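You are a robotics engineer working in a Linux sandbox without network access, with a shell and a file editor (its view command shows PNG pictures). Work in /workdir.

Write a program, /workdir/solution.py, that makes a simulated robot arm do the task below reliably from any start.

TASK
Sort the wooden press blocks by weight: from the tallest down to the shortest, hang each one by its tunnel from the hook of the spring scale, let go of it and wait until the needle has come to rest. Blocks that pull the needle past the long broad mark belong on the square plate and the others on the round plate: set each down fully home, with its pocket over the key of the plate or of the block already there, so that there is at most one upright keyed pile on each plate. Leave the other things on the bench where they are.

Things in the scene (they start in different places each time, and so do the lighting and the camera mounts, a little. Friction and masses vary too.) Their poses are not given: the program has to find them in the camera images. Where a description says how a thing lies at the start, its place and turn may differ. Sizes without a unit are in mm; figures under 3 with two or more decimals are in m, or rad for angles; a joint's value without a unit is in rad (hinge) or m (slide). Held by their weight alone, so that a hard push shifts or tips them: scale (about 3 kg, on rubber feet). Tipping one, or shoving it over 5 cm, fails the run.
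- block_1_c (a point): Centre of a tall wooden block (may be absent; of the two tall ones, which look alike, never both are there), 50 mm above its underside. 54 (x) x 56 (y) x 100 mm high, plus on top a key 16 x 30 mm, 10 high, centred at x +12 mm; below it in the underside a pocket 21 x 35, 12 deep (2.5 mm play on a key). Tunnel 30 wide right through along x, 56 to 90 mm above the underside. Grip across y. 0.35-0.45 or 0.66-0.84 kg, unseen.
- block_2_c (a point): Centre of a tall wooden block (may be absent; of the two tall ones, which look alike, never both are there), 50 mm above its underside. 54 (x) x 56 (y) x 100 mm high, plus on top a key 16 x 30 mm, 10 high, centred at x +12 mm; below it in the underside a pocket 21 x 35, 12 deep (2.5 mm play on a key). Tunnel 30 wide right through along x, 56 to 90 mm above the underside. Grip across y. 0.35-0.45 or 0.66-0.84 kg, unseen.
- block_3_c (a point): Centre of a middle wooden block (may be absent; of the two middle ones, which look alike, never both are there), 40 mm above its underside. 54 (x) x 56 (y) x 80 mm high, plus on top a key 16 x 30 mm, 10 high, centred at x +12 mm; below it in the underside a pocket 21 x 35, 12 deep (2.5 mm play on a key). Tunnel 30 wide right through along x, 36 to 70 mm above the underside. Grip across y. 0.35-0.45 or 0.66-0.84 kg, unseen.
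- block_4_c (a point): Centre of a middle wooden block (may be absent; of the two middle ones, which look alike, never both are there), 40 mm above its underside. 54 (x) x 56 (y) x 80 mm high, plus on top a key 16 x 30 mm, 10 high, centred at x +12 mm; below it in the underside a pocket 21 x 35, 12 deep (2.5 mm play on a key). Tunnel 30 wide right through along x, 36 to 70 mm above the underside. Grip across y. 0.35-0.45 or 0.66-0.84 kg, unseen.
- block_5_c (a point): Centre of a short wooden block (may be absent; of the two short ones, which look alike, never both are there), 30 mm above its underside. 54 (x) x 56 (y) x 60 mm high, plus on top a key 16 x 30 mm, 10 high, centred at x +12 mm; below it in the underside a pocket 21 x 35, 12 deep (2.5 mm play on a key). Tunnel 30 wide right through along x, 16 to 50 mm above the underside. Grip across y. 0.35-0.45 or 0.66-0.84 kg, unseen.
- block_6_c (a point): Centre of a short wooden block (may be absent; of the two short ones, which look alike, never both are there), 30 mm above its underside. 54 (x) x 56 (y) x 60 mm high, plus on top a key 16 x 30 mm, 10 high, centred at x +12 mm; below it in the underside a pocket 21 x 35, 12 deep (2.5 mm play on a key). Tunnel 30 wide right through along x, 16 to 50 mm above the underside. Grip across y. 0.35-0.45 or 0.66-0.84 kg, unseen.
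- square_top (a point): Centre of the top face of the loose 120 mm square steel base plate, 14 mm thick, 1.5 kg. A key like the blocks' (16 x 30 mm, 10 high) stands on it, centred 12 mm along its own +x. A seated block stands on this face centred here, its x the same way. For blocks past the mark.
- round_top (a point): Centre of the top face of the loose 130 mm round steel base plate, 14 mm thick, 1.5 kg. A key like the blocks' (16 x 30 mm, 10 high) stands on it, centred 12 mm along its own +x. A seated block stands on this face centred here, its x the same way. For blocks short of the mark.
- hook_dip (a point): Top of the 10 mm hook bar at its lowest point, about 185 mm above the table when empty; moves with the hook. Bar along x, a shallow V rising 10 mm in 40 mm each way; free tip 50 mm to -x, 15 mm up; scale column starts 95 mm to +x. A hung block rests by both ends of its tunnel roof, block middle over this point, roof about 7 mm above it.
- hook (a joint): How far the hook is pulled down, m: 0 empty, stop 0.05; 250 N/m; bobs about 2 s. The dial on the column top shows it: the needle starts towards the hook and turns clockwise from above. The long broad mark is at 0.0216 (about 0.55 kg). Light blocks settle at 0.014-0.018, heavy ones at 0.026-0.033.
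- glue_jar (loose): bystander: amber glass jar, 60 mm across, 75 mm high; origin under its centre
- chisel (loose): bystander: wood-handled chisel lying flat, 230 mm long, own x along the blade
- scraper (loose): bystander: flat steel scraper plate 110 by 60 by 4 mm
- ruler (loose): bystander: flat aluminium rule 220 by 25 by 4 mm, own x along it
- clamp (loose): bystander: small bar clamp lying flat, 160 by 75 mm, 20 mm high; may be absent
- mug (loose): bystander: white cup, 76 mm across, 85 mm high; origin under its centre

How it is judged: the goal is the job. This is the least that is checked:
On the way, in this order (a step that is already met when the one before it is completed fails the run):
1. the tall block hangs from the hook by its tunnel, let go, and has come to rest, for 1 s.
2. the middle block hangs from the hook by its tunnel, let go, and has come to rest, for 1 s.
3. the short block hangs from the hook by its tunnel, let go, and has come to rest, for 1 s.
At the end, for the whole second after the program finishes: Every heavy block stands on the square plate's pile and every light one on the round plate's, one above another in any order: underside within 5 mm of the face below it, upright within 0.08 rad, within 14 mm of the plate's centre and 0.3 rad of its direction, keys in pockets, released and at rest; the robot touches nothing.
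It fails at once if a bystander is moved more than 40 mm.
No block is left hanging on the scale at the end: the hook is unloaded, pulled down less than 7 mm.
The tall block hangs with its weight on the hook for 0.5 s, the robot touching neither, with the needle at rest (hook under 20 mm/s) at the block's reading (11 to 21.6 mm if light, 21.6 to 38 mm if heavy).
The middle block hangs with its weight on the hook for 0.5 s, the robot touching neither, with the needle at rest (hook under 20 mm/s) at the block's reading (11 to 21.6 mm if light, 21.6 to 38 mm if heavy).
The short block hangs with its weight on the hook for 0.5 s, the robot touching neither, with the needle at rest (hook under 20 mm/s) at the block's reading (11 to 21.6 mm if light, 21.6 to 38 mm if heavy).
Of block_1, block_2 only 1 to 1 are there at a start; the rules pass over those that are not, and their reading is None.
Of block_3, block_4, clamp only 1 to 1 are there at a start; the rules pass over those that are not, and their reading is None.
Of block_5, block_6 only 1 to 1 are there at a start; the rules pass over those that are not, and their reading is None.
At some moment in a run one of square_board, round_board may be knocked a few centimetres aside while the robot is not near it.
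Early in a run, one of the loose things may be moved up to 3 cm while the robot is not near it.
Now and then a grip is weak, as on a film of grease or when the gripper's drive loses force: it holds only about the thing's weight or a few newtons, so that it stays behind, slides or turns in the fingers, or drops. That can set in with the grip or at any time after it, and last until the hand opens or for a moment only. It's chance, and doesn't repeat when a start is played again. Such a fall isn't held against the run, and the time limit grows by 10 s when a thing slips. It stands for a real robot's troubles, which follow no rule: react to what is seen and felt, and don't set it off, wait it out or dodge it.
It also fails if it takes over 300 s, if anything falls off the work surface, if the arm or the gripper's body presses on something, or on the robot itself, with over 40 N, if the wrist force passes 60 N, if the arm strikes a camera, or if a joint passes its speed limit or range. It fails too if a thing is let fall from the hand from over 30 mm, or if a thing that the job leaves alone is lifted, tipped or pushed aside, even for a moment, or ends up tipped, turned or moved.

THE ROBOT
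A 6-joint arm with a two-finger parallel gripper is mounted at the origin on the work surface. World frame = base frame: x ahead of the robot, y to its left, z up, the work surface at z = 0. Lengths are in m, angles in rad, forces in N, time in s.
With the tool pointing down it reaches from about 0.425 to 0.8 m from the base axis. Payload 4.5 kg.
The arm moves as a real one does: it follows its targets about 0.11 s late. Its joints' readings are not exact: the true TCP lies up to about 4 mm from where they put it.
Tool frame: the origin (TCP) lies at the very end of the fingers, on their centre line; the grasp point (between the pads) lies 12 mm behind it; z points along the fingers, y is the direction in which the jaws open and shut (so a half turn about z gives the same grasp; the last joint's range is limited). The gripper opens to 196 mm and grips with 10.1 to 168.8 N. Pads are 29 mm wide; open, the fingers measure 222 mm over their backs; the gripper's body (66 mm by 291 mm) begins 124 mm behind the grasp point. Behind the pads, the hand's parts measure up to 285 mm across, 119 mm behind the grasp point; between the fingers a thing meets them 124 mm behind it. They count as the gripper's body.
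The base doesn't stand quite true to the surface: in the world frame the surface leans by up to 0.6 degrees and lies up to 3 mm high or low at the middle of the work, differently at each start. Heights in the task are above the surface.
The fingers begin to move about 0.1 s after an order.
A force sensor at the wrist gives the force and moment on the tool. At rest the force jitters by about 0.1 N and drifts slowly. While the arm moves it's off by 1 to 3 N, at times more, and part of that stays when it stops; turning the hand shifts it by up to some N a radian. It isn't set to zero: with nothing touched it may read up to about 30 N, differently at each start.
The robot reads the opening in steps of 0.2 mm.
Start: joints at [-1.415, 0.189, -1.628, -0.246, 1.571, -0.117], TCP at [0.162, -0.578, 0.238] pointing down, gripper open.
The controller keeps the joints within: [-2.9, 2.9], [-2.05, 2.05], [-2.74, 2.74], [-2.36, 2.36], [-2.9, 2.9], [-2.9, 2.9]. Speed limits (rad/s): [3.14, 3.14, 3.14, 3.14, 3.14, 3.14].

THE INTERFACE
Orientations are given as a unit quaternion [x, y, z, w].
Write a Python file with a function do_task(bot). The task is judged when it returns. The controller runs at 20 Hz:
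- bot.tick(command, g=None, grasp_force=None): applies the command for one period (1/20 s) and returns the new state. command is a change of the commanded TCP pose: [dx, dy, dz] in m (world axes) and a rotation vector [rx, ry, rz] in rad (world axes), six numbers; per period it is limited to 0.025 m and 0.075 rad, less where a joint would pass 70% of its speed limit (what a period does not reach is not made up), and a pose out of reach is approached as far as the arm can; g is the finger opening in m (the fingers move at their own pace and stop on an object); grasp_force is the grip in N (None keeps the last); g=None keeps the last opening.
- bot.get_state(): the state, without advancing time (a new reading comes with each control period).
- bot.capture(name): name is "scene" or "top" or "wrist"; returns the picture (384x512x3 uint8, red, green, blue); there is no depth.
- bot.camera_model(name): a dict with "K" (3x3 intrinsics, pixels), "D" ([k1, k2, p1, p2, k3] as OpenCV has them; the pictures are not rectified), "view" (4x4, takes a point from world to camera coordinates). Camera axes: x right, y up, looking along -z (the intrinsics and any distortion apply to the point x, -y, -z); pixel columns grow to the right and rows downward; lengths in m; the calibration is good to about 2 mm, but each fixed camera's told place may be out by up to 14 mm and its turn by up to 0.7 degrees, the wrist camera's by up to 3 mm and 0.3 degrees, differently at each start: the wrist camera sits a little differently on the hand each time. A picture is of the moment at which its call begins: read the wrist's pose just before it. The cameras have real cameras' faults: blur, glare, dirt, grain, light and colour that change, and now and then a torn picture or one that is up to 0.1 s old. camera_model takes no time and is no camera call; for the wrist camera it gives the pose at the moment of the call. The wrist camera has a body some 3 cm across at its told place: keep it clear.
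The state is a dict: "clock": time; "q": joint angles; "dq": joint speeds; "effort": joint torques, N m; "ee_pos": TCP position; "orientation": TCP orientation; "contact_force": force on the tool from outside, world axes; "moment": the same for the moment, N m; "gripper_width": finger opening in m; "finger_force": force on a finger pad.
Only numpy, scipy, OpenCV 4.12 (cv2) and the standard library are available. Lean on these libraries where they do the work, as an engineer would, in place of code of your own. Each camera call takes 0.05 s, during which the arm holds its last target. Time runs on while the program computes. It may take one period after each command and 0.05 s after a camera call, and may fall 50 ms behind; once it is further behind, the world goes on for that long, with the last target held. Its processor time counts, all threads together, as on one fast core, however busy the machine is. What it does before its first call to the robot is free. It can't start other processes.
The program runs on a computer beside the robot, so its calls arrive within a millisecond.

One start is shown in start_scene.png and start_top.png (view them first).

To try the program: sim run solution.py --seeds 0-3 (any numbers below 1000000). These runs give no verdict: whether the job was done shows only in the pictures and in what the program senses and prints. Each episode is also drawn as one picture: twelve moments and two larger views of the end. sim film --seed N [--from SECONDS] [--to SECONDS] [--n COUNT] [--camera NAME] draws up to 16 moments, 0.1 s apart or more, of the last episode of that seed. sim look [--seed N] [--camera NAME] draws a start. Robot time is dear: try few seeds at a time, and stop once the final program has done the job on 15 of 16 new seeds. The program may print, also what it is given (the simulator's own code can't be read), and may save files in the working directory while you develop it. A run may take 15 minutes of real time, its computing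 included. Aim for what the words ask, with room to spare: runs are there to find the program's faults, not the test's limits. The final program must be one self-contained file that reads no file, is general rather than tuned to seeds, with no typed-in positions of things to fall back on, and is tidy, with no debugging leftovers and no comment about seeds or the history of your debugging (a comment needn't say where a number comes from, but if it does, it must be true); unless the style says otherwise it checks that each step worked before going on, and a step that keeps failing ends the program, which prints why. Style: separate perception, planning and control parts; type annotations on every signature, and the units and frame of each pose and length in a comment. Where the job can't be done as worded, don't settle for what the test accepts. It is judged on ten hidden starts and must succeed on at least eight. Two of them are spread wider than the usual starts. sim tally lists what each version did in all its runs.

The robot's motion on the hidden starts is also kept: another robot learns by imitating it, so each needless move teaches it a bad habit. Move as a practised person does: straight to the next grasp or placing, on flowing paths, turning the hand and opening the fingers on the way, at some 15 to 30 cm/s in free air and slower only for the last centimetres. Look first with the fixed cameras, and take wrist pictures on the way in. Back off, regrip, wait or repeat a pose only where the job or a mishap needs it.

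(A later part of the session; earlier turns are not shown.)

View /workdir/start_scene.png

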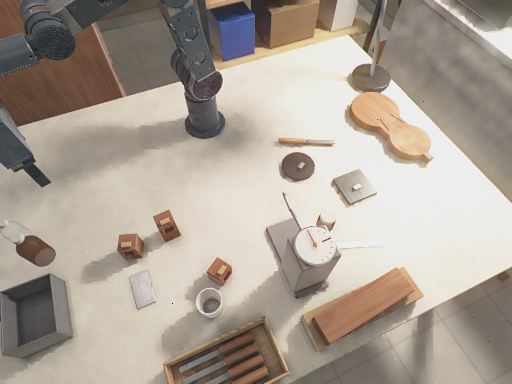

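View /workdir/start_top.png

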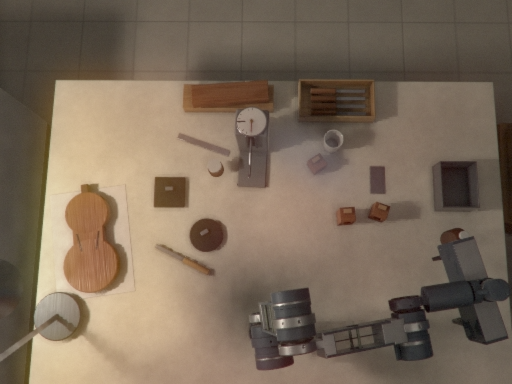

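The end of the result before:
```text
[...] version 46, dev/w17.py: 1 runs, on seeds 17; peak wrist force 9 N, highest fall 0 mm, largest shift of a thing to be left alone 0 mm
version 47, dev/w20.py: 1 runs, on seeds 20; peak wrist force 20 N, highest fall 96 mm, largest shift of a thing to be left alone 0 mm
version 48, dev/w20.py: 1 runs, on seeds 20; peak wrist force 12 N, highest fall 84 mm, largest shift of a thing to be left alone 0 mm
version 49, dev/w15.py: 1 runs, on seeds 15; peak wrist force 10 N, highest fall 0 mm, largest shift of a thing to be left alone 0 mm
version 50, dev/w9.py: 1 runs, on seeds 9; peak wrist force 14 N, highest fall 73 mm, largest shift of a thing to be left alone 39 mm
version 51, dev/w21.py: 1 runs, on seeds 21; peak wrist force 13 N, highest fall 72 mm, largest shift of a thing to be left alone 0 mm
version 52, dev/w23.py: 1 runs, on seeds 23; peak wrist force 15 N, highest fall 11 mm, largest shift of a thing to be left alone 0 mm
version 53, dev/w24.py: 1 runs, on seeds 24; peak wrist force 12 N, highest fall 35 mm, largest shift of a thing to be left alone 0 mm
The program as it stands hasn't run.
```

```bash
cd /workdir; cat > dev/t_scale.py <<'E'
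exec(open('/workdir/dev/common.py').read())
src=open('src/a_geometry.py').read(); fn=src[src.index('def scale_shape'):src.index('def dial_shape')]
def var(*r):
    s=fn
    for a,b in r: assert a in s; s=s.replace(a,b)
    g=dict(globals()); exec(s,g); return g['scale_shape']()
F5=np.array([0.05, 0.05, 0.001, 0.005, 0.005, 0.08]); F53=np.array([0.05, 0.05, 0.003, 0.005, 0.005, 0.08]);F23=np.array([0.05, 0.05, 0.003, 0.002, 0.002, 0.08])
V={'now':(SCALE,STEADY),'t5':(SCALE,F5),'t5z3':(SCALE,F53),'z3':(SCALE,F23),'b54':(var(('0.0555','0.054'),('-0.047','-0.045')),STEADY),'b55':(var(('0.0555','0.055'),('-0.047','-0.045'),('0.056','0.055')),STEADY),
'b55z':(var(('0.0555','0.055'),('-0.047','-0.045'),('0.056','0.055'),('0.008)','0.011)')),STEADY)}
for seed in sys.argv[1:]:
    ticks,shots,ev=load(seed);R=[]
    for e in ev:
        if e['name']!='scale': continue
        v=evview(seed,shots,e);scr=Boxes(*e['screens']);o=outline(v,SCALE,e['guess'],scr)
        ms=[locate(v,s,[squared(e['pose'])],.008,f,scr) for s,f in V.values()]
        R.append([m.score for m in ms])
        if len(sys.argv)<4: print('%.2f v%3.0f w%.0f/%.0f'%(shots[e['shot']][1]['clock'],np.linalg.norm(e['vel'])*1e3,o.weights.sum(),o.expected),np.round(R[-1],2),e['ok'],(ms[0].pose[:3,3]*1e3).round(1),round(yaw(ms[0].pose),3), 'wrong',[round(locate(v,SCALE,[e['pose']@make_pose(d)],.008,STEADY,scr).score,2) for d in (.025*X,-.025*X,.025*Y)])
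    R=np.array(R);R=R[R.max(1)>0];print(seed,len(R),dict(zip(V,R.mean(0).round(2).tolist())),(R<.42).mean(0).round(2))
E
python3 dev/t_scale.py 9 15 20 21 23 24; python3 dev/t_scale.py 9 20
```

```text
9 36 {'now': 0.49, 't5': 0.5, 't5z3': 0.5, 'z3': 0.5, 'b54': 0.51, 'b55': 0.49, 'b55z': 0.49} [0.36 0.28 0.28 0.31 0.25 0.36 0.36]
15 35 {'now': 0.48, 't5': 0.52, 't5z3': 0.55, 'z3': 0.53, 'b54': 0.44, 'b55': 0.47, 'b55z': 0.49} [0.26 0.17 0.14 0.14 0.34 0.31 0.2 ]
20 31 {'now': 0.54, 't5': 0.58, 't5z3': 0.58, 'z3': 0.54, 'b54': 0.53, 'b55': 0.54, 'b55z': 0.54} [0.03 0.   0.   0.03 0.13 0.1  0.1 ]
21 33 {'now': 0.5, 't5': 0.51, 't5z3': 0.53, 'z3': 0.52, 'b54': 0.48, 'b55': 0.49, 'b55z': 0.51} [0.42 0.36 0.3  0.33 0.42 0.33 0.18]
23 40 {'now': 0.5, 't5': 0.51, 't5z3': 0.53, 'z3': 0.52, 'b54': 0.49, 'b55': 0.51, 'b55z': 0.53} [0.35 0.28 0.25 0.32 0.42 0.38 0.32]
24 28 {'now': 0.42, 't5': 0.48, 't5z3': 0.49, 'z3': 0.43, 'b54': 0.47, 'b55': 0.42, 'b55z': 0.43} [0.46 0.32 0.32 0.39 0.36 0.46 0.43]
6.93 v258 w155/155 [0.42 0.47 0.46 0.42 0.42 0.35 0.37] False [457.9  46.8   3.8] 0.121 wrong [np.float64(0.28), np.float64(0.31), np.float64(0.13)]
7.23 v258 w161/161 [0.35 0.37 0.38 0.37 0.42 0.32 0.38] False [455.9  53.2   3.4] 0.117 wrong [np.float64(0.23), np.float64(0.25), np.float64(0.19)]
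7.53 v250 w77/77 [0.53 0.54 0.56 0.56 0.32 0.55 0.39] False [455.6  51.1   1.3] 0.107 wrong [0.18, np.float64(0.38), np.float64(0.16)]
7.73 v248 w91/91 [0.33 0.47 0.48 0.33 0.45 0.37 0.32] False [456.8  48.8   2.2] 0.08 wrong [np.float64(0.39), np.float64(0.32), np.float64(0.19)]
7.88 v140 w93/93 [0.37 0.39 0.41 0.38 0.39 0.39 0.39] False [455.7  47.2   1.9] 0.088 wrong [np.float64(0.39), np.float64(0.29), np.float64(0.13)]
8.38 v  4 w107/107 [0.54 0.54 0.54 0.54 0.6  0.54 0.53] True [455.3  51.1   1.6] 0.111 wrong [np.float64(0.44), np.float64(0.32), np.float64(0.2)]
8.53 v  2 w108/108 [0.53 0.53 0.53 0.54 0.62 0.58 0.55] True [455.7  51.2   1.6] 0.111 wrong [np.float64(0.43), np.float64(0.37), np.float64(0.21)]
8.78 v 70 w111/111 [0.52 0.52 0.54 0.54 0.61 0.55 0.52] True [456.2  51.3   1.5] 0.111 wrong [np.float64(0.44), np.float64(0.41), np.float64(0.23)]
9.03 v 86 w117/117 [0.6  0.6  0.62 0.61 0.62 0.58 0.57] True [457.1  51.2   1.3] 0.112 wrong [np.float64(0.41), np.float64(0.39), np.float64(0.24)]
9.28 v 84 w117/117 [0.54 0.54 0.53 0.54 0.66 0.64 0.61] True [460.3  51.6   1.6] 0.116 wrong [np.float64(0.41), np.float64(0.37), np.float64(0.21)]
9.53 v 86 w111/111 [0.61 0.62 0.62 0.61 0.66 0.61 0.58] True [459.3  51.1   1.7] 0.112 wrong [np.float64(0.4), np.float64(0.36), np.float64(0.2)]
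15.28 v240 w139/139 [0.35 0.36 0.39 0.34 0.29 0.3  0.4 ] False [456.9  53.    1.5] 0.112 wrong [np.float64(0.28), np.float64(0.25), np.float64(0.16)]
35.67 v255 w97/97 [0.57 0.57 0.58 0.57 0.57 0.58 0.47] False [461.   55.    0.6] 0.101 wrong [np.float64(0.35), np.float64(0.4), np.float64(0.16)]
44.62 v252 w46/70 [0.31 0.32 0.33 0.33 0.36 0.34 0.34] False [456.3  49.3   0.9] 0.096 wrong [0.1, 0.17, 0.15]
44.92 v257 w85/85 [0.34 0.35 0.36 0.37 0.44 0.31 0.39] False [456.2  46.6   1.3] 0.094 wrong [0.23, np.float64(0.17), np.float64(0.18)]
45.23 v257 w104/104 [0.38 0.4  0.41 0.41 0.33 0.38 0.38] False [456.6  46.1   1.5] 0.11 wrong [np.float64(0.28), np.float64(0.21), np.float64(0.16)]
45.52 v257 w94/94 [0.39 0.4  0.41 0.42 0.34 0.42 0.43] False [456.9  46.1   0.9] 0.119 wrong [np.float64(0.28), np.float64(0.23), np.float64(0.21)]
45.73 v243 w93/93 [0.44 0.45 0.42 0.42 0.43 0.41 0.41] True [456.9  45.4   0.5] 0.109 wrong [np.float64(0.39), np.float64(0.33), np.float64(0.14)]
45.88 v 85 w96/96 [0.51 0.51 0.52 0.51 0.54 0.52 0.5 ] True [455.4  50.9   0.3] 0.11 wrong [np.float64(0.45), np.float64(0.33), np.float64(0.23)]
46.12 v 63 w105/105 [0.6  0.6  0.62 0.61 0.63 0.62 0.61] True [456.3  51.3   0.2] 0.111 wrong [np.float64(0.46), np.float64(0.42), np.float64(0.23)]
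46.38 v 78 w115/115 [0.59 0.61 0.6  0.59 0.61 0.61 0.59] True [456.4  51.3   0.3] 0.112 wrong [np.float64(0.42), np.float64(0.42), np.float64(0.19)]
46.62 v 83 w117/117 [0.62 0.62 0.62 0.62 0.67 0.63 0.59] True [458.2  51.2  -0.2] 0.111 wrong [np.float64(0.43), np.float64(0.41), np.float64(0.2)]
46.88 v 84 w116/116 [0.55 0.55 0.54 0.55 0.62 0.63 0.61] True [460.5  51.4   0.2] 0.116 wrong [np.float64(0.43), np.float64(0.4), np.float64(0.23)]
47.12 v 87 w112/112 [0.62 0.62 0.62 0.62 0.68 0.62 0.6 ] True [459.4  51.1   0.6] 0.112 wrong [np.float64(0.45), np.float64(0.41), np.float64(0.21)]
63.12 v259 w139/139 [0.4  0.44 0.46 0.45 0.46 0.44 0.48] False [457.2  48.7  -1.8] 0.123 wrong [np.float64(0.31), np.float64(0.34), np.float64(0.12)]
63.42 v260 w170/170 [0.36 0.38 0.43 0.41 0.41 0.32 0.43] False [458.2  50.1   0.7] 0.109 wrong [np.float64(0.29), np.float64(0.32), np.float64(0.13)]
63.73 v260 w136/136 [0.46 0.47 0.48 0.48 0.48 0.48 0.44] False [455.3  53.6  -3.2] 0.106 wrong [np.float64(0.27), np.float64(0.22), np.float64(0.16)]
64.03 v242 w61/70 [0.47 0.44 0.48 0.46 0.36 0.29 0.37] True [456.2  41.5  -1.5] 0.102 wrong [0.35, np.float64(0.33), 0.17]
64.22 v247 w91/91 [0.33 0.33 0.35 0.35 0.45 0.42 0.41] False [455.2  49.9  -2.3] 0.09 wrong [np.float64(0.36), np.float64(0.33), np.float64(0.13)]
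64.38 v113 w91/91 [0.38 0.39 0.39 0.37 0.43 0.33 0.37] False [456.5  46.7  -2. ] 0.101 wrong [0.32, np.float64(0.33), np.float64(0.26)]
64.88 v  4 w107/107 [0.59 0.6  0.61 0.59 0.46 0.6  0.59] True [454.9  50.8  -2.2] 0.111 wrong [np.float64(0.49), np.float64(0.4), np.float64(0.22)]
65.03 v  2 w108/108 [0.58 0.59 0.59 0.58 0.6  0.61 0.57] True [455.1  50.8  -2.1] 0.111 wrong [np.float64(0.49), np.float64(0.39), np.float64(0.21)]
65.28 v 70 w111/111 [0.56 0.56 0.56 0.56 0.59 0.59 0.58] True [456.3  50.9  -2. ] 0.113 wrong [np.float64(0.45), np.float64(0.43), np.float64(0.21)]
65.53 v 87 w117/117 [0.62 0.63 0.63 0.62 0.67 0.58 0.57] True [457.   50.9  -1.9] 0.112 wrong [np.float64(0.47), np.float64(0.44), np.float64(0.25)]
65.78 v 87 w116/116 [0.56 0.57 0.54 0.55 0.5  0.57 0.52] True [456.7  50.8  -2.7] 0.106 wrong [np.float64(0.43), np.float64(0.44), np.float64(0.22)]
66.03 v 85 w110/110 [0.6  0.58 0.48 0.58 0.65 0.62 0.6 ] True [459.8  51.2  -1.8] 0.109 wrong [np.float64(0.42), np.float64(0.44), np.float64(0.21)]
9 36 {'now': 0.49, 't5': 0.5, 't5z3': 0.5, 'z3': 0.5, 'b54': 0.51, 'b55': 0.49, 'b55z': 0.49} [0.36 0.28 0.28 0.31 0.25 0.36 0.36]
5.72 v179 w18/70 [0. 0. 0. 0. 0. 0. 0.] False [498.1 -58.1   4. ] 0.008 wrong [0.0, 0.0, 0.0]
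6.02 v254 w43/70 [0.43 0.43 0.43 0.43 0.37 0.4  0.36] False [498.8 -53.7   4.1] 0.001 wrong [0.11, 0.21, 0.24]
6.32 v257 w62/70 [0.5  0.51 0.53 0.53 0.51 0.56 0.43] True [499.1 -53.4   2.9] 0.015 wrong [0.19, 0.23, 0.26]
6.62 v255 w73/73 [0.5  0.6  0.61 0.53 0.45 0.49 0.58] True [499.5 -52.8   4.1] 0.005 wrong [0.36, np.float64(0.36), np.float64(0.21)]
6.77 v175 w81/81 [0.53 0.64 0.64 0.53 0.5  0.53 0.52] True [499.8 -52.7   3.9] 0.005 wrong [0.35, np.float64(0.38), np.float64(0.21)]
6.92 v114 w90/90 [0.54 0.62 0.63 0.55 0.56 0.54 0.56] True [499.7 -52.5   3.5] 0.002 wrong [0.44, np.float64(0.41), np.float64(0.16)]
7.17 v 86 w102/102 [0.57 0.63 0.64 0.57 0.53 0.56 0.58] True [499.7 -52.4   3.3] 0.01 wrong [np.float64(0.4), np.float64(0.43), np.float64(0.2)]
7.42 v 80 w114/114 [0.6  0.63 0.63 0.66 0.64 0.64 0.62] True [499.4 -47.1   3. ] 0.006 wrong [np.float64(0.4), np.float64(0.42), np.float64(0.3)]
7.67 v 83 w117/117 [0.58 0.64 0.65 0.58 0.71 0.66 0.62] True [499.9 -46.9   3.6] 0.005 wrong [np.float64(0.44), np.float64(0.38), np.float64(0.35)]
7.92 v 83 w116/116 [0.51 0.63 0.62 0.53 0.63 0.6  0.57] True [496.7 -46.8   4.6] 0.011 wrong [np.float64(0.37), np.float64(0.35), np.float64(0.32)]
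8.17 v 82 w113/113 [0.59 0.58 0.6  0.59 0.61 0.56 0.55] True [497.7 -47.6   3. ] 0.013 wrong [np.float64(0.46), np.float64(0.39), np.float64(0.28)]
13.62 v 90 w96/96 [0.65 0.63 0.63 0.66 0.67 0.62 0.63] False [499.9 -47.9   1. ] 0.008 wrong [np.float64(0.4), np.float64(0.35), np.float64(0.27)]
22.57 v256 w141/141 [0.4  0.44 0.44 0.41 0.45 0.42 0.4 ] False [498.6 -51.4   1. ] 0.002 wrong [np.float64(0.27), np.float64(0.28), np.float64(0.19)]
22.87 v257 w181/181 [0.48 0.49 0.49 0.47 0.46 0.41 0.44] True [499.7 -53.    3.5] 0.026 wrong [np.float64(0.36), np.float64(0.31), np.float64(0.13)]
23.17 v260 w105/105 [0.52 0.53 0.6  0.6  0.59 0.57 0.55] True [499.4 -46.7   0.1] 0.02 wrong [np.float64(0.37), np.float64(0.36), np.float64(0.21)]
23.52 v222 w88/88 [0.54 0.63 0.63 0.54 0.46 0.51 0.53] True [500.2 -52.6   1.9] 0.012 wrong [0.4, np.float64(0.36), np.float64(0.22)]
23.67 v112 w90/90 [0.58 0.62 0.63 0.58 0.5  0.52 0.57] True [499.8 -52.7   1.6] 0.006 wrong [np.float64(0.44), np.float64(0.41), np.float64(0.14)]
23.92 v 80 w103/103 [0.51 0.56 0.57 0.5  0.45 0.53 0.55] True [500.1 -52.5   2. ] 0.008 wrong [np.float64(0.38), np.float64(0.44), np.float64(0.26)]
24.17 v 81 w113/113 [0.52 0.58 0.58 0.52 0.49 0.51 0.53] True [499.9 -52.6   1.8] 0.014 wrong [np.float64(0.41), np.float64(0.45), np.float64(0.35)]
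24.42 v 83 w117/117 [0.53 0.58 0.59 0.54 0.61 0.59 0.52] True [500.1 -52.7   2.1] 0.016 wrong [np.float64(0.41), np.float64(0.38), np.float64(0.35)]
24.67 v 83 w116/116 [0.59 0.59 0.58 0.59 0.61 0.55 0.53] True [498.6 -47.6   1.2] 0.002 wrong [np.float64(0.4), np.float64(0.35), np.float64(0.32)]
24.92 v 82 w111/111 [0.52 0.52 0.51 0.52 0.58 0.55 0.51] True [497.9 -48.    1.1] 0.013 wrong [np.float64(0.44), np.float64(0.35), np.float64(0.25)]
48.08 v258 w73/73 [0.49 0.5  0.48 0.48 0.5  0.51 0.57] False [499.2 -60.3   0.9] 0.019 wrong [0.32, np.float64(0.29), np.float64(0.44)]
48.38 v258 w111/111 [0.44 0.46 0.44 0.42 0.3  0.4  0.42] True [499.1 -52.8   1.5] 0.016 wrong [np.float64(0.26), np.float64(0.23), np.float64(0.3)]
48.68 v259 w81/81 [0.69 0.69 0.69 0.69 0.64 0.64 0.68] True [499.4 -53.5   0.9] 0.018 wrong [np.float64(0.34), np.float64(0.32), np.float64(0.25)]
48.98 v253 w91/91 [0.46 0.56 0.55 0.47 0.41 0.47 0.46] True [500.  -52.7   1.4] 0.014 wrong [np.float64(0.34), np.float64(0.36), np.float64(0.23)]
49.13 v138 w92/92 [0.58 0.65 0.65 0.59 0.32 0.52 0.55] True [500.3 -52.6   1.5] 0.009 wrong [np.float64(0.46), np.float64(0.4), np.float64(0.23)]
49.38 v 82 w102/102 [0.54 0.6  0.6  0.54 0.53 0.53 0.56] True [499.8 -52.4   1.2] 0.01 wrong [np.float64(0.41), np.float64(0.4), np.float64(0.16)]
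49.63 v 81 w114/114 [0.53 0.59 0.59 0.53 0.66 0.54 0.57] True [499.7 -52.5   1. ] 0.014 wrong [np.float64(0.42), np.float64(0.46), np.float64(0.18)]
49.88 v 83 w116/116 [0.54 0.6  0.61 0.56 0.5  0.61 0.52] True [500.3 -52.6   1.7] 0.014 wrong [np.float64(0.45), np.float64(0.39), np.float64(0.14)]
50.13 v 83 w116/116 [0.6  0.61 0.59 0.59 0.65 0.58 0.59] True [498.5 -47.8   0.8] 0.002 wrong [np.float64(0.41), np.float64(0.4), np.float64(0.25)]
50.38 v 85 w112/112 [0.54 0.54 0.53 0.54 0.59 0.55 0.52] True [497.9 -47.9   0.8] 0.013 wrong [np.float64(0.4), np.float64(0.34), np.float64(0.24)]
20 31 {'now': 0.54, 't5': 0.58, 't5z3': 0.58, 'z3': 0.54, 'b54': 0.53, 'b55': 0.54, 'b55z': 0.54} [0.03 0.   0.   0.03 0.13 0.1  0.1 ]
```

```bash
cd /workdir; cat > dev/t2.py <<'E'
exec(open('/workdir/dev/common.py').read())
L=[]
for seed,t in (('20',7.17),('9',8.53),('24',None),('15',None)):
    ticks,shots,ev=load(seed)
    E=[e for e in ev if e['name']=='scale' and e['m']]
    e=min(E,key=lambda e:abs(shots[e['shot']][1]['clock']-t) if t else np.linalg.norm(e['vel']))
    v=evview(seed,shots,e);v2=v._replace(image=255*(np.clip(v.image,0,255)/255)**.6)
    L.append(draw(v2,[(SCALE,e['m'][0])],3,Boxes(*e['screens']))[:750,400:1200])
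cv2.imwrite('pics/a.png',np.vstack([np.hstack(L[:2]),np.hstack(L[2:])]))
E
python3 dev/t2.py
```

View /workdir/pics/a.png

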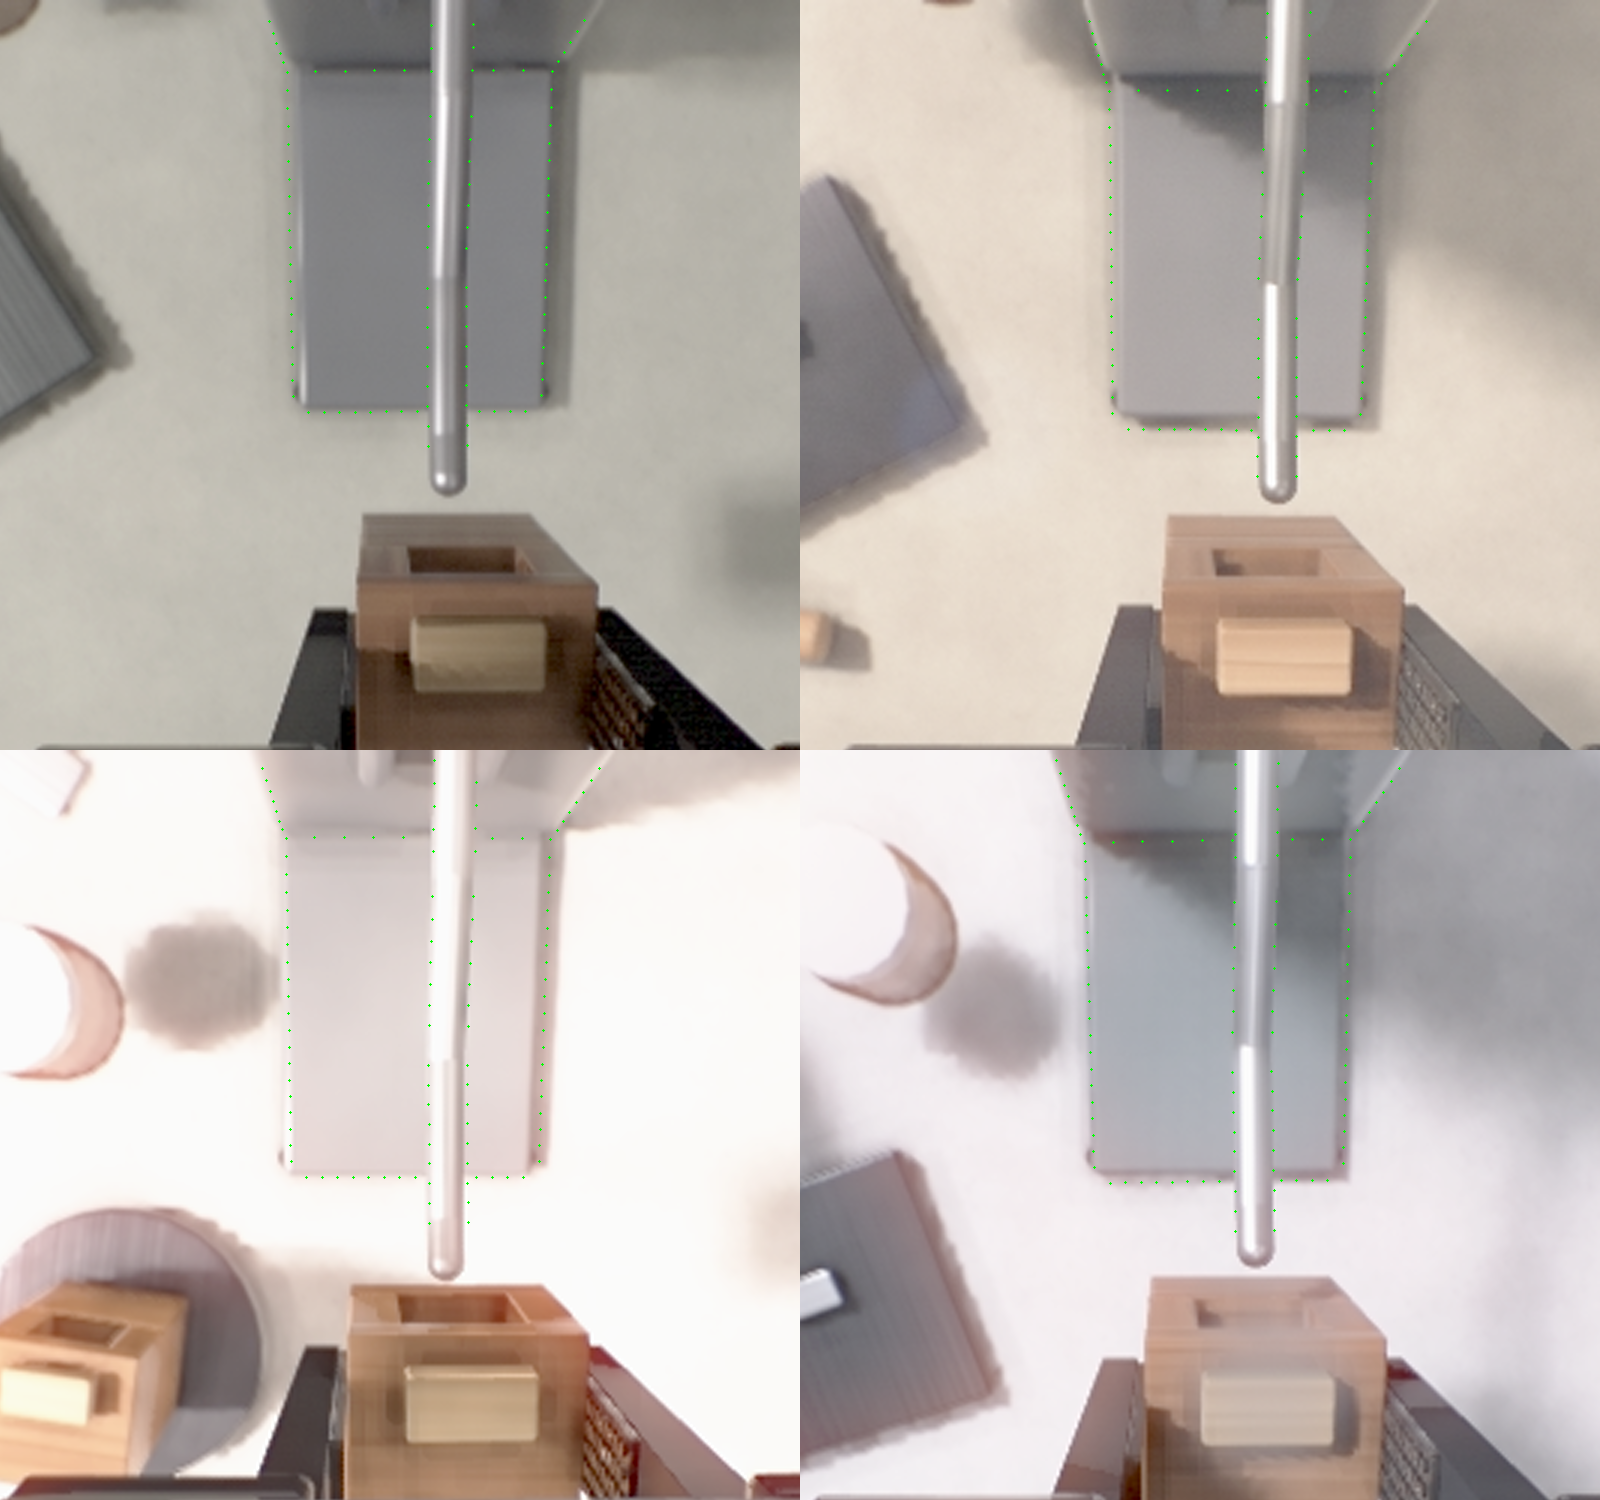

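```bash
cd /workdir; cat dev/ed.py; cat > dev/t3.py <<'E'
exec(open('/workdir/dev/common.py').read())
for seed in ('24','21','9'):
    ticks,shots,ev=load(seed)
    for k in range(len(shots)-2):
        if [s[0] for s in shots[k:k+3]]==['scene','top','wrist']:
            print(seed,k,shots[k][1]['clock'],shots[k][1]['ee_pos'])
            for j in range(3):
                v=mkview(shots[k+j][2],img(seed,k+j)); print('  ',[(s[:2,3]*1e3).round().astype(int).tolist() for s in wooden_spots(v)[:10]])
E
python3 dev/t3.py
```

```text
def sub(p,*pairs):
    p='/workdir/'+p;s=open(p).read()
    for a,b in zip(pairs[::2],pairs[1::2]):
        if isinstance(a,tuple):
            i=s.index(a[0]);j=s.index(a[1],i) if a[1] else len(s);s=s[:i]+b+s[j:]
        else:
            assert s.count(a)==1,(a,s.count(a));s=s.replace(a,b)
    open(p,'w').write(s)
24 171 35.9583 [0.4091 0.156  0.289 ]
   [[476, -36], [404, 184], [336, -688], [188, 704], [252, 576], [500, 664], [296, 280]]
   [[456, -16], [348, -660], [468, 704], [420, 160], [632, 492], [836, -144], [260, 280], [200, 612], [156, 704], [252, 744]]
   [[268, 584], [268, 204], [476, -28], [216, 724], [428, 160], [360, -16], [452, 628], [212, 308], [548, 292], [488, 320]]
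24 175 37.275 [0.4094 0.1561 0.2899]
   [[476, -36], [404, 184], [336, -688], [192, 708], [252, 576], [500, 664], [296, 280]]
   [[456, -16], [348, -664], [468, 704], [420, 160], [632, 492], [836, -144], [260, 276], [200, 612], [156, 704], [252, 744]]
   [[268, 584], [268, 204], [476, -28], [424, 156], [456, 624], [360, -12], [212, 308], [548, 292], [484, 320], [592, 132]]
24 198 42.625 [0.4256 0.3074 0.2897]
   [[476, -36], [404, 184], [332, -688], [188, 704], [192, 620], [500, 660], [296, 280]]
   [[424, 184], [456, -16], [348, -660], [468, 704], [632, 492], [836, -144], [196, 612], [160, 700], [248, 744]]
   [[284, 308], [464, 196], [280, 584], [316, 764], [484, 340], [488, 648], [548, 312], [584, 376], [500, 12], [400, 644]]
24 201 44.725 [0.3352 0.3648 0.29  ]
   [[476, -36], [404, 184], [332, -688], [188, 704], [184, 640], [252, 576], [500, 664], [296, 280]]
   [[456, -16], [428, 184], [468, 704], [348, -664], [180, 624], [632, 492], [388, 672], [256, 332], [252, 736]]
   [[448, 140], [196, 336], [412, 656], [572, 384], [236, 588], [476, 348], [512, 412], [576, 212], [540, 316], [184, 724]]
24 205 46.15 [0.3349 0.3649 0.2899]
   [[476, -36], [404, 184], [332, -688], [188, 704], [184, 640], [500, 664], [296, 280]]
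   [[456, -16], [428, 184], [468, 704], [348, -664], [180, 620], [632, 492], [388, 672], [256, 332], [256, 732]]
   [[448, 140], [196, 336], [412, 656], [572, 384], [252, 584], [476, 348], [512, 412], [576, 212], [540, 320], [180, 720]]
24 223 52.7583 [0.4825 0.29   0.2897]
   [[472, -36], [404, 184], [204, 720], [336, -688], [284, 580], [500, 664], [296, 280]]
   [[456, -16], [448, 200], [344, -660], [464, 700], [836, -144], [252, 324], [200, 612], [156, 704], [616, 512], [228, 744]]
   [[340, 308], [444, 180], [672, 480], [288, 584], [556, 308], [492, 340], [252, 428], [588, 368], [524, 404], [588, 212]]
24 226 54.7 [0.397  0.3547 0.2902]
   [[476, -36], [400, 184], [180, 684], [332, -688], [260, 576], [456, 152], [500, 660], [296, 280]]
   [[424, 184], [456, -16], [460, 696], [344, -660], [632, 488], [836, -144], [200, 612], [160, 700], [324, 704], [256, 740]]
   [[256, 340], [468, 184], [276, 588], [484, 348], [580, 380], [544, 316], [464, 640], [580, 212], [516, 412], [300, 732]]
24 229 57.075 [0.4992 0.184  0.2901]
   [[472, -36], [400, 184], [188, 704], [244, 580], [336, -688], [500, 664]]
   [[456, -16], [432, 164], [344, -660], [468, 704], [632, 492], [836, -140], [196, 612], [260, 284], [156, 704], [252, 744]]
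   [[360, 236], [688, 456], [300, 592], [464, 152], [492, -24], [456, 632], [292, 360], [256, 732], [760, -136], [560, 296]]
21 35 9.3083 [0.4133 0.0772 0.2897]
   [[444, -44], [180, 720], [276, 284], [344, -324], [476, 672]]
   [[372, -308], [452, -20], [372, -672], [192, 660], [612, 564], [276, 280], [196, 752], [356, 664], [488, 692]]
   [[452, -44], [376, -308], [432, -624], [424, -580], [400, -452], [412, -516], [448, -708], [276, 260], [344, -116], [280, 140]]
21 39 10.625 [0.4134 0.077  0.2902]
   [[444, -44], [180, 720], [276, 280], [344, -324], [472, 668]]
   [[372, -308], [452, -20], [372, -672], [192, 660], [612, 564], [276, 280], [196, 752], [356, 664]]
   [[452, -44], [372, -308], [412, -520], [424, -588], [444, -692], [276, 256], [340, -124], [280, 140], [620, 484], [612, 216]]
21 59 18.2833 [ 0.5773 -0.1037  0.0784]
   [[180, 720], [344, -324], [276, 284], [472, 668]]
   [[368, -308], [364, -676], [316, -92], [192, 656], [612, 564], [276, 280], [196, 752], [356, 664]]
   [[596, -104], [472, -76], [440, 448], [440, 580], [440, 328], [316, -36], [348, -40]]
21 79 25.8333 [0.4596 0.0589 0.0974]
   [[180, 724], [464, 68], [348, -320], [472, 668]]
   [[372, -308], [372, -676], [192, 660], [612, 564], [276, 284], [196, 752], [356, 664]]
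   [[436, 52], [452, -28], [376, 188]]
21 89 28.3333 [0.4664 0.0519 0.1381]
   [[184, 728], [344, -324], [476, 672], [432, 64], [308, 188], [232, 444]]
   [[484, 80], [368, -308], [372, -676], [192, 660], [272, 336], [612, 564], [196, 752], [356, 664]]
   [[352, -328], [360, -284], [352, -640], [476, 36], [800, -100], [576, 44], [368, -12], [808, 28]]
21 110 36.15 [ 0.5635 -0.102   0.0915]
   [[536, -96], [580, -92], [348, -324], [180, 720], [276, 284], [476, 672]]
   [[368, -308], [368, -676], [192, 656], [612, 564], [276, 280], [288, -96], [196, 752], [356, 664]]
   [[544, -104], [544, -176], [492, 32]]
9 79 17.8333 [0.3594 0.2177 0.2887]
   [[324, 372], [328, -688], [608, -224], [448, -272], [180, 720], [204, 624], [476, 652], [288, 252], [620, 188]]
   [[624, -228], [460, -284], [200, 728], [368, -684], [280, 320], [220, 620], [472, 660], [324, 344], [276, 160], [356, 192]]
   [[332, 364], [216, 612], [284, 272], [396, 684], [572, 204]]
9 82 20.1167 [0.3081 0.3023 0.2901]
   [[320, 380], [324, -688], [608, -224], [444, -272], [180, 724], [208, 620], [476, 656], [288, 252], [620, 188], [504, 132]]
   [[624, -228], [460, -284], [284, 272], [196, 724], [360, -684], [200, 644], [348, 324]]
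   [[344, 344], [196, 632], [280, 264], [576, 212], [460, -12], [304, 132]]
9 86 21.675 [0.3079 0.3029 0.2898]
   [[324, 372], [328, -688], [608, -224], [440, -276], [180, 724], [208, 620], [288, 252], [620, 188], [504, 132]]
   [[624, -228], [460, -284], [284, 268], [364, -684], [200, 724], [228, 616], [348, 324], [472, 660], [392, 664]]
   [[344, 344], [200, 628], [280, 264], [576, 212], [460, -12], [304, 132]]
```

```bash
cd /workdir; cat > dev/t2.py <<'E'
exec(open('/workdir/dev/common.py').read())
L=[cv2.resize(img('24',k)[...,::-1],None,fx=1.6,fy=1.6) for k in (171,172,173,231)]
cv2.imwrite('pics/a.png',np.vstack([np.hstack(L[:2]),np.hstack(L[2:])]))
ticks,shots,ev=load('24')
last={}
for e in ev:
    if e['shot']<171 and not e['held']: last[e['name']]=e['pose'][:3,3]
print(last)
E
python3 dev/t2.py
```

View /workdir/pics/a.png

```text
{'tall': array([0.4444, 0.1577, 0.0152]), 'short': array([0.4532, 0.1725, 0.1135]), 'scale': array([ 0.567 ,  0.0242, -0.0031]), 'dial': array([0.7081, 0.0264, 0.0044]), 'round': array([ 0.4414,  0.1574, -0.0007]), 'square': array([0.5378, 0.3572, 0.0025])}
```

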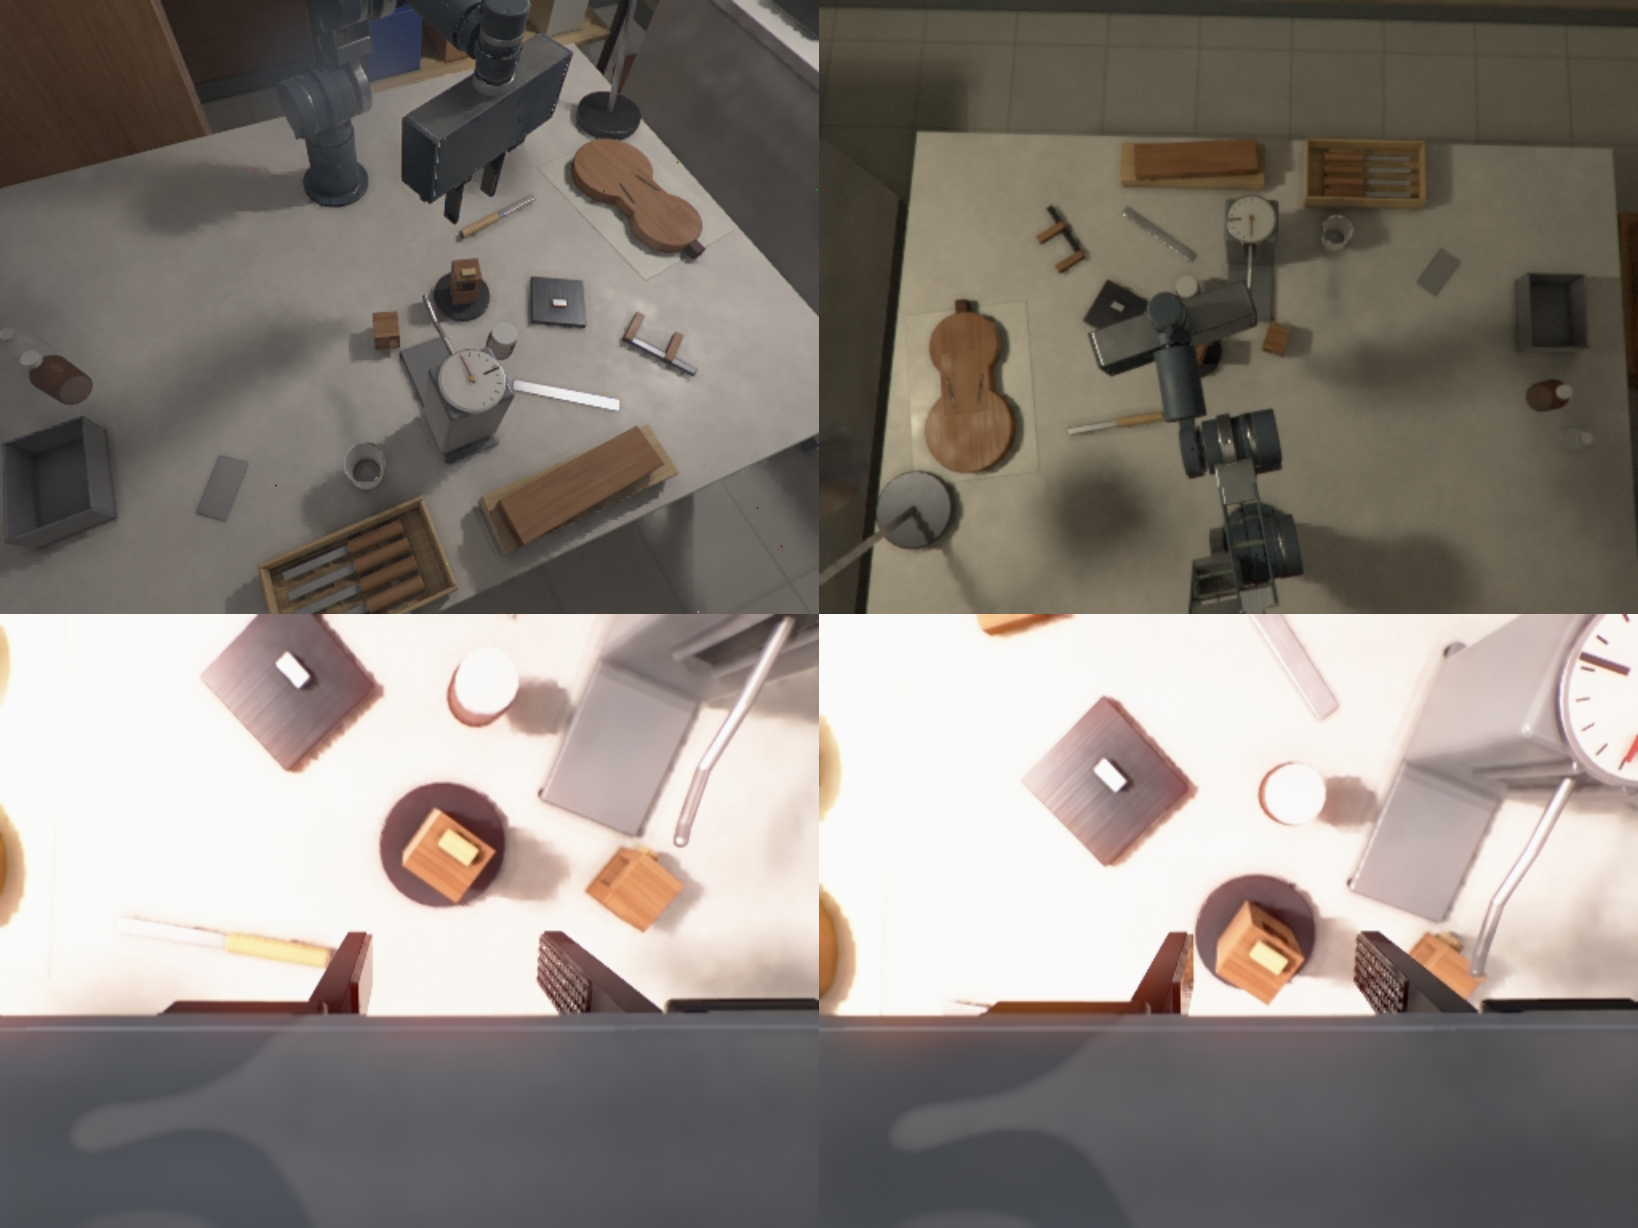

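```bash
cd /workdir; PYTHONPATH=dev python3 - <<'E'
from ed import sub
sub('src/b_match.py','STEADY = np.array([0.05, 0.05, 0.001, 0.002, 0.002, 0.08])','STEADY = np.array([0.05, 0.05, 0.001, 0.004, 0.004, 0.08])')
sub('src/d_world.py',
("        spots = [spot for view in views for spot in wooden_spots(view)[:10] if distance","            ground = self.ground(spot"),
'''        ranked = [(rank + 6 * distance(spot, block.pose), spot)
                  for view in views for rank, spot in enumerate(wooden_spots(view))
                  if distance(spot, block.pose) < 0.45
                  and all(np.linalg.norm((spot - other)[:2, 3]) > 0.048 for other in others)]
        rough = []
        for spot in distinct((spot for _, spot in sorted(ranked, key=lambda item: item[0])), 0.03)[:4]:
''',
"if fit.score > 0.5), key","if fit.score > 0.55), key",
"(SEEN if self.shape is SCALE else 0.47)","(0.37 if self.shape is SCALE else 0.47)",
"        noise = np.diag(np.r_[3 * [0.0005], 3 * [0.004]] ** 2) * (9 if self.shape is SCALE else 1)  # its edges are round\n",
"        noise = np.diag(np.r_[3 * [0.0005], 3 * [0.004]] ** 2) * (9 if self.shape is SCALE else 1)\n",
"else 0.47):\n","else 0.47):  # the scale's edges are rounded and match less well\n",
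"        self.confirmed = False  #","        self.support = 0  # how many pictures bear the pose out\n        self.confirmed = False  #",
"        self.confirmed = group[0] == 0 and len(group) > 1","        self.support, self.confirmed = len(group), group[0] == 0 and len(group) > 1")
sub('src/g_task.py',"        scale = self.bench.scale\n        self.travel(lambda: path()[0], scale)","        scale = self.bench.scale\n        scale.reset(scale.pose, STEADY)\n        self.travel(lambda: path()[0], scale)",
"        if not self.confirm(scale):","        if scale.support < 2 and not self.confirm(scale):",
"max(0.0006, 0.0002 * waited)","np.clip(0.0004 * waited, 0.0007, 0.0015)")
E
cat > dev/t3.py <<'E'
exec(open('/workdir/dev/common.py').read())
for seed,k,nm in (('24',171,'short'),('24',198,'short'),('21',35,'tall'),('9',79,'tall'),('9',82,'tall')):
    ticks,shots,ev=load(seed)
    class B:
        i=0
        def camera_model(s,n): return shots[s.i][2]
        def capture(s,n): s.i+=1; return img(seed,s.i-1)
    b=Bench(Eyes(B()))
    for e in ev:
        if e['shot']<k and not e['held'] and e['name'] in b.blocks: b.blocks[e['name']].pose=e['pose']
    V=[b.eyes.corrected(shots[k+j][0],mkview(shots[k+j][2],img(seed,k+j))) for j in (0,1)]+[mkview(shots[k+2][2],img(seed,k+2))]
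    t=time.time();m=b.find_fallen(b.blocks[nm],V,hand_boxes(.08).placed(hand_pose(shots[k][1])))
    print(seed,k,m and (fmt(m),m.pose[2,:3]),time.time()-t)
E
python3 dev/t3.py; python3 dev/ev.py 21 8 40 | grep -v -e scale -e ' H ' | cut -c1-150
```

```text
24 171 ('(0.435 -0.019 1.31|0.84)', array([-0.0094,  0.9999, -0.0037])) 1.5303895473480225
24 198 ('(0.434 -0.018 1.30|0.79)', array([-0.0047,  0.9998,  0.0217])) 1.5533409118652344
21 35 ('(0.446 0.008 0.19|0.73)', array([0.0007, 1.    , 0.0008])) 1.9027349948883057
9 79 ('(0.355 0.323 -2.64|0.76)', array([-0.0169,  0.9998,  0.0113])) 2.048553466796875
9 82 ('(0.307 0.413 0.49|0.69)', array([ 0.0651,  0.9965, -0.0529])) 2.1042418479919434
 8.16 tall     v  2 MISS =>   465.8    86.8    2.1 y-0.162 0 36ms
 8.21 tall     v  2 MISS =>   465.8    86.8    2.1 y-0.162 0 26ms
 8.26 tall     v  2 MISS =>   465.8    86.8    2.1 y-0.162 0 28ms
 8.31 tall     v  2 MISS =>   465.8    86.8    2.1 y-0.162 0 32ms
11.12 tall     v  4   459.7   -94.6   33.4 y-0.469 t -174  984 s0.62 sd 1.0 1.4 3.5 =>   459.7   -94.6   33.4 y-0.469 0 28ms
11.42 tall     v236   458.0   -95.1   33.0 y-0.127 t -167  986 s0.48 sd 1.0 1.6 3.6 =>   458.8   -95.0   33.0 y-0.254 1 31ms
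11.72 tall     v256   457.9   -95.4   30.2 y-0.259 t -192  981 s0.51 sd 0.8 1.3 2.9 =>   458.6   -95.4   31.4 y-0.336 1 12ms
11.92 tall     v260   457.9   -94.6   33.7 y 0.574 t -191  981 s0.57 sd 0.8 1.3 2.9 =>   458.2   -95.2   31.8 y-0.038 1 12ms
12.07 tall     v189   457.8   -94.9   33.0 y 0.577 t -192  981 s0.55 sd 0.7 0.9 2.5 =>   457.9   -95.0   32.0 y 0.109 1 8ms
17.77 tall     v 12 MISS =>   531.4   -96.6   33.1 y 2.325 0 34ms
18.02 tall     v147 MISS =>   531.4   -96.6   33.1 y 2.325 0 27ms
18.68 tall     v 51   532.2   -97.8   32.8 y-1.652 t  996  -79 s0.60 sd 0.6 0.7 1.8 =>   532.2   -97.8   32.8 y-1.652 0 36ms
18.98 tall     v167   531.7   -98.4   33.1 y-1.649 t  995  -77 s0.63 sd 0.6 0.8 2.6 =>   532.0   -98.1   33.0 y-1.651 1 8ms
19.28 tall     v  7   531.7   -98.5   33.9 y-1.655 t  995  -82 s0.67 sd 0.6 0.7 2.3 =>   531.8   -98.2   33.2 y-1.653 1 10ms
19.58 tall     v  6   532.1   -97.6   31.8 y-1.656 t  996  -84 s0.74 sd 1.1 1.2 2.3 =>   531.8   -98.1   32.9 y-1.653 1 8ms
19.88 tall     v  5   530.2   -99.6   32.8 y-1.639 t  993  -73 s0.75 sd 1.5 1.8 2.6 =>   531.7   -97.8   32.9 y-1.652 1 8ms
20.18 tall     v  5   532.4   -99.2   33.4 y-1.655 t  996  -85 s0.65 sd 0.7 0.7 2.0 =>   532.0   -98.0   32.8 y-1.655 1 8ms
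20.33 tall     v  4   532.5   -98.8   33.3 y-1.662 t  996  -91 s0.62 sd 0.7 0.7 2.0 =>   532.2   -98.0   32.8 y-1.657 1 12ms
20.48 tall     v 49   532.7   -98.8   33.8 y-1.660 t  996  -90 s0.65 sd 0.7 0.8 2.0 =>   532.3   -98.1   33.0 y-1.659 1 12ms
25.28 tall     v 11   411.5    41.2   30.1 y-1.218 t  938  346 s0.61 sd 0.6 0.8 2.0 =>   411.5    41.2   30.1 y-1.218 0 24ms
25.53 tall     v146   411.8    40.9   30.3 y-1.213 t  937  350 s0.71 sd 0.6 0.8 2.5 =>   411.7    41.0   30.2 y-1.215 1 8ms
26.13 tall     v 51   412.1    40.8   30.9 y-1.214 t  937  349 s0.75 sd 0.6 0.8 2.9 =>   411.8    40.9   30.4 y-1.215 1 8ms
26.43 tall     v 19   413.0    41.7   32.7 y-1.220 t  938  343 s0.75 sd 1.7 2.7 4.5 =>   412.5    41.2   30.6 y-1.216 1 8ms
26.73 tall     v 11   410.1    41.5   35.4 y-1.223 t  939  339 s0.74 sd 1.8 2.7 5.3 =>   412.1    41.2   30.5 y-1.216 1 8ms
27.03 tall     v 11   411.1    41.5   31.4 y-1.221 t  939  343 s0.83 sd 0.7 0.8 2.9 =>   411.8    41.2   30.5 y-1.217 1 8ms
27.33 tall     v 10   413.1    41.7   28.7 y-1.206 t  933  356 s0.65 sd 1.5 1.1 3.9 =>   411.7    41.3   30.6 y-1.217 1 28ms
27.63 tall     v 10   411.5    41.6   30.7 y-1.219 t  939  345 s0.51 sd 2.3 3.7 9.8 =>   411.7    41.3   30.6 y-1.217 1 27ms
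27.93 tall     v 10 MISS =>   411.7    41.3   30.6 y-1.217 1 12ms
28.62 tall     v  1 MISS =>   411.7    41.3   30.6 y-1.217 1 8ms
28.93 tall     v  5 MISS =>   411.7    41.3   30.6 y-1.217 1 7ms
29.23 tall     v  6 MISS =>   411.7    41.3   30.6 y-1.217 1 11ms
29.52 tall     v  6 MISS =>   411.7    41.3   30.6 y-1.217 1 16ms
29.82 tall     v  6   411.2    41.4   31.1 y-1.220 t  939  343 s0.70 sd 2.7 3.0 6.2 =>   411.6    41.3   30.6 y-1.218 1 8ms
30.12 tall     v  6   411.9    40.1   29.3 y-1.218 t  939  345 s0.77 sd 1.2 1.2 3.5 =>   411.6    41.3   30.5 y-1.218 1 12ms
30.43 tall     v  6   410.7    41.5   36.0 y-1.217 t  935  346 s0.72 sd 1.5 2.5 3.5 =>   411.7    41.5   31.1 y-1.218 1 12ms
30.57 tall     v  6   411.9    42.6   38.2 y-1.223 t  937  342 s0.75 sd 1.3 1.7 2.5 =>   411.5    41.7   32.2 y-1.218 1 8ms
30.73 tall     v 51   411.9    41.0   33.8 y-1.217 t  938  347 s0.73 sd 1.3 1.8 2.6 =>   411.6    41.6   32.3 y-1.219 1 8ms
35.62 tall     v 14   513.3  -110.7   31.5 y-1.384 t  982  186 s0.62 sd 0.6 0.8 1.8 =>   513.3  -110.7   31.5 y-1.384 0 28ms
35.88 tall     v151   513.5  -111.1   29.5 y-1.383 t  982  186 s0.66 sd 0.6 0.8 2.4 =>   513.4  -110.9   30.7 y-1.383 1 8ms
36.59 tall     v 53   515.2  -112.5   30.4 y-1.379 t  981  191 s0.74 sd 0.7 0.8 2.9 =>   514.0  -111.4   30.9 y-1.381 1 8ms
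36.74 tall     v124   513.8  -111.6   30.7 y-1.379 t  982  191 s0.77 sd 0.6 0.8 3.2 =>   514.0  -111.5   30.8 y-1.380 1 10ms
36.89 tall     v 65   513.9  -110.8   33.6 y-1.383 t  982  187 s0.71 sd 0.6 0.8 1.9 =>   513.9  -111.4   31.7 y-1.381 1 12ms
```

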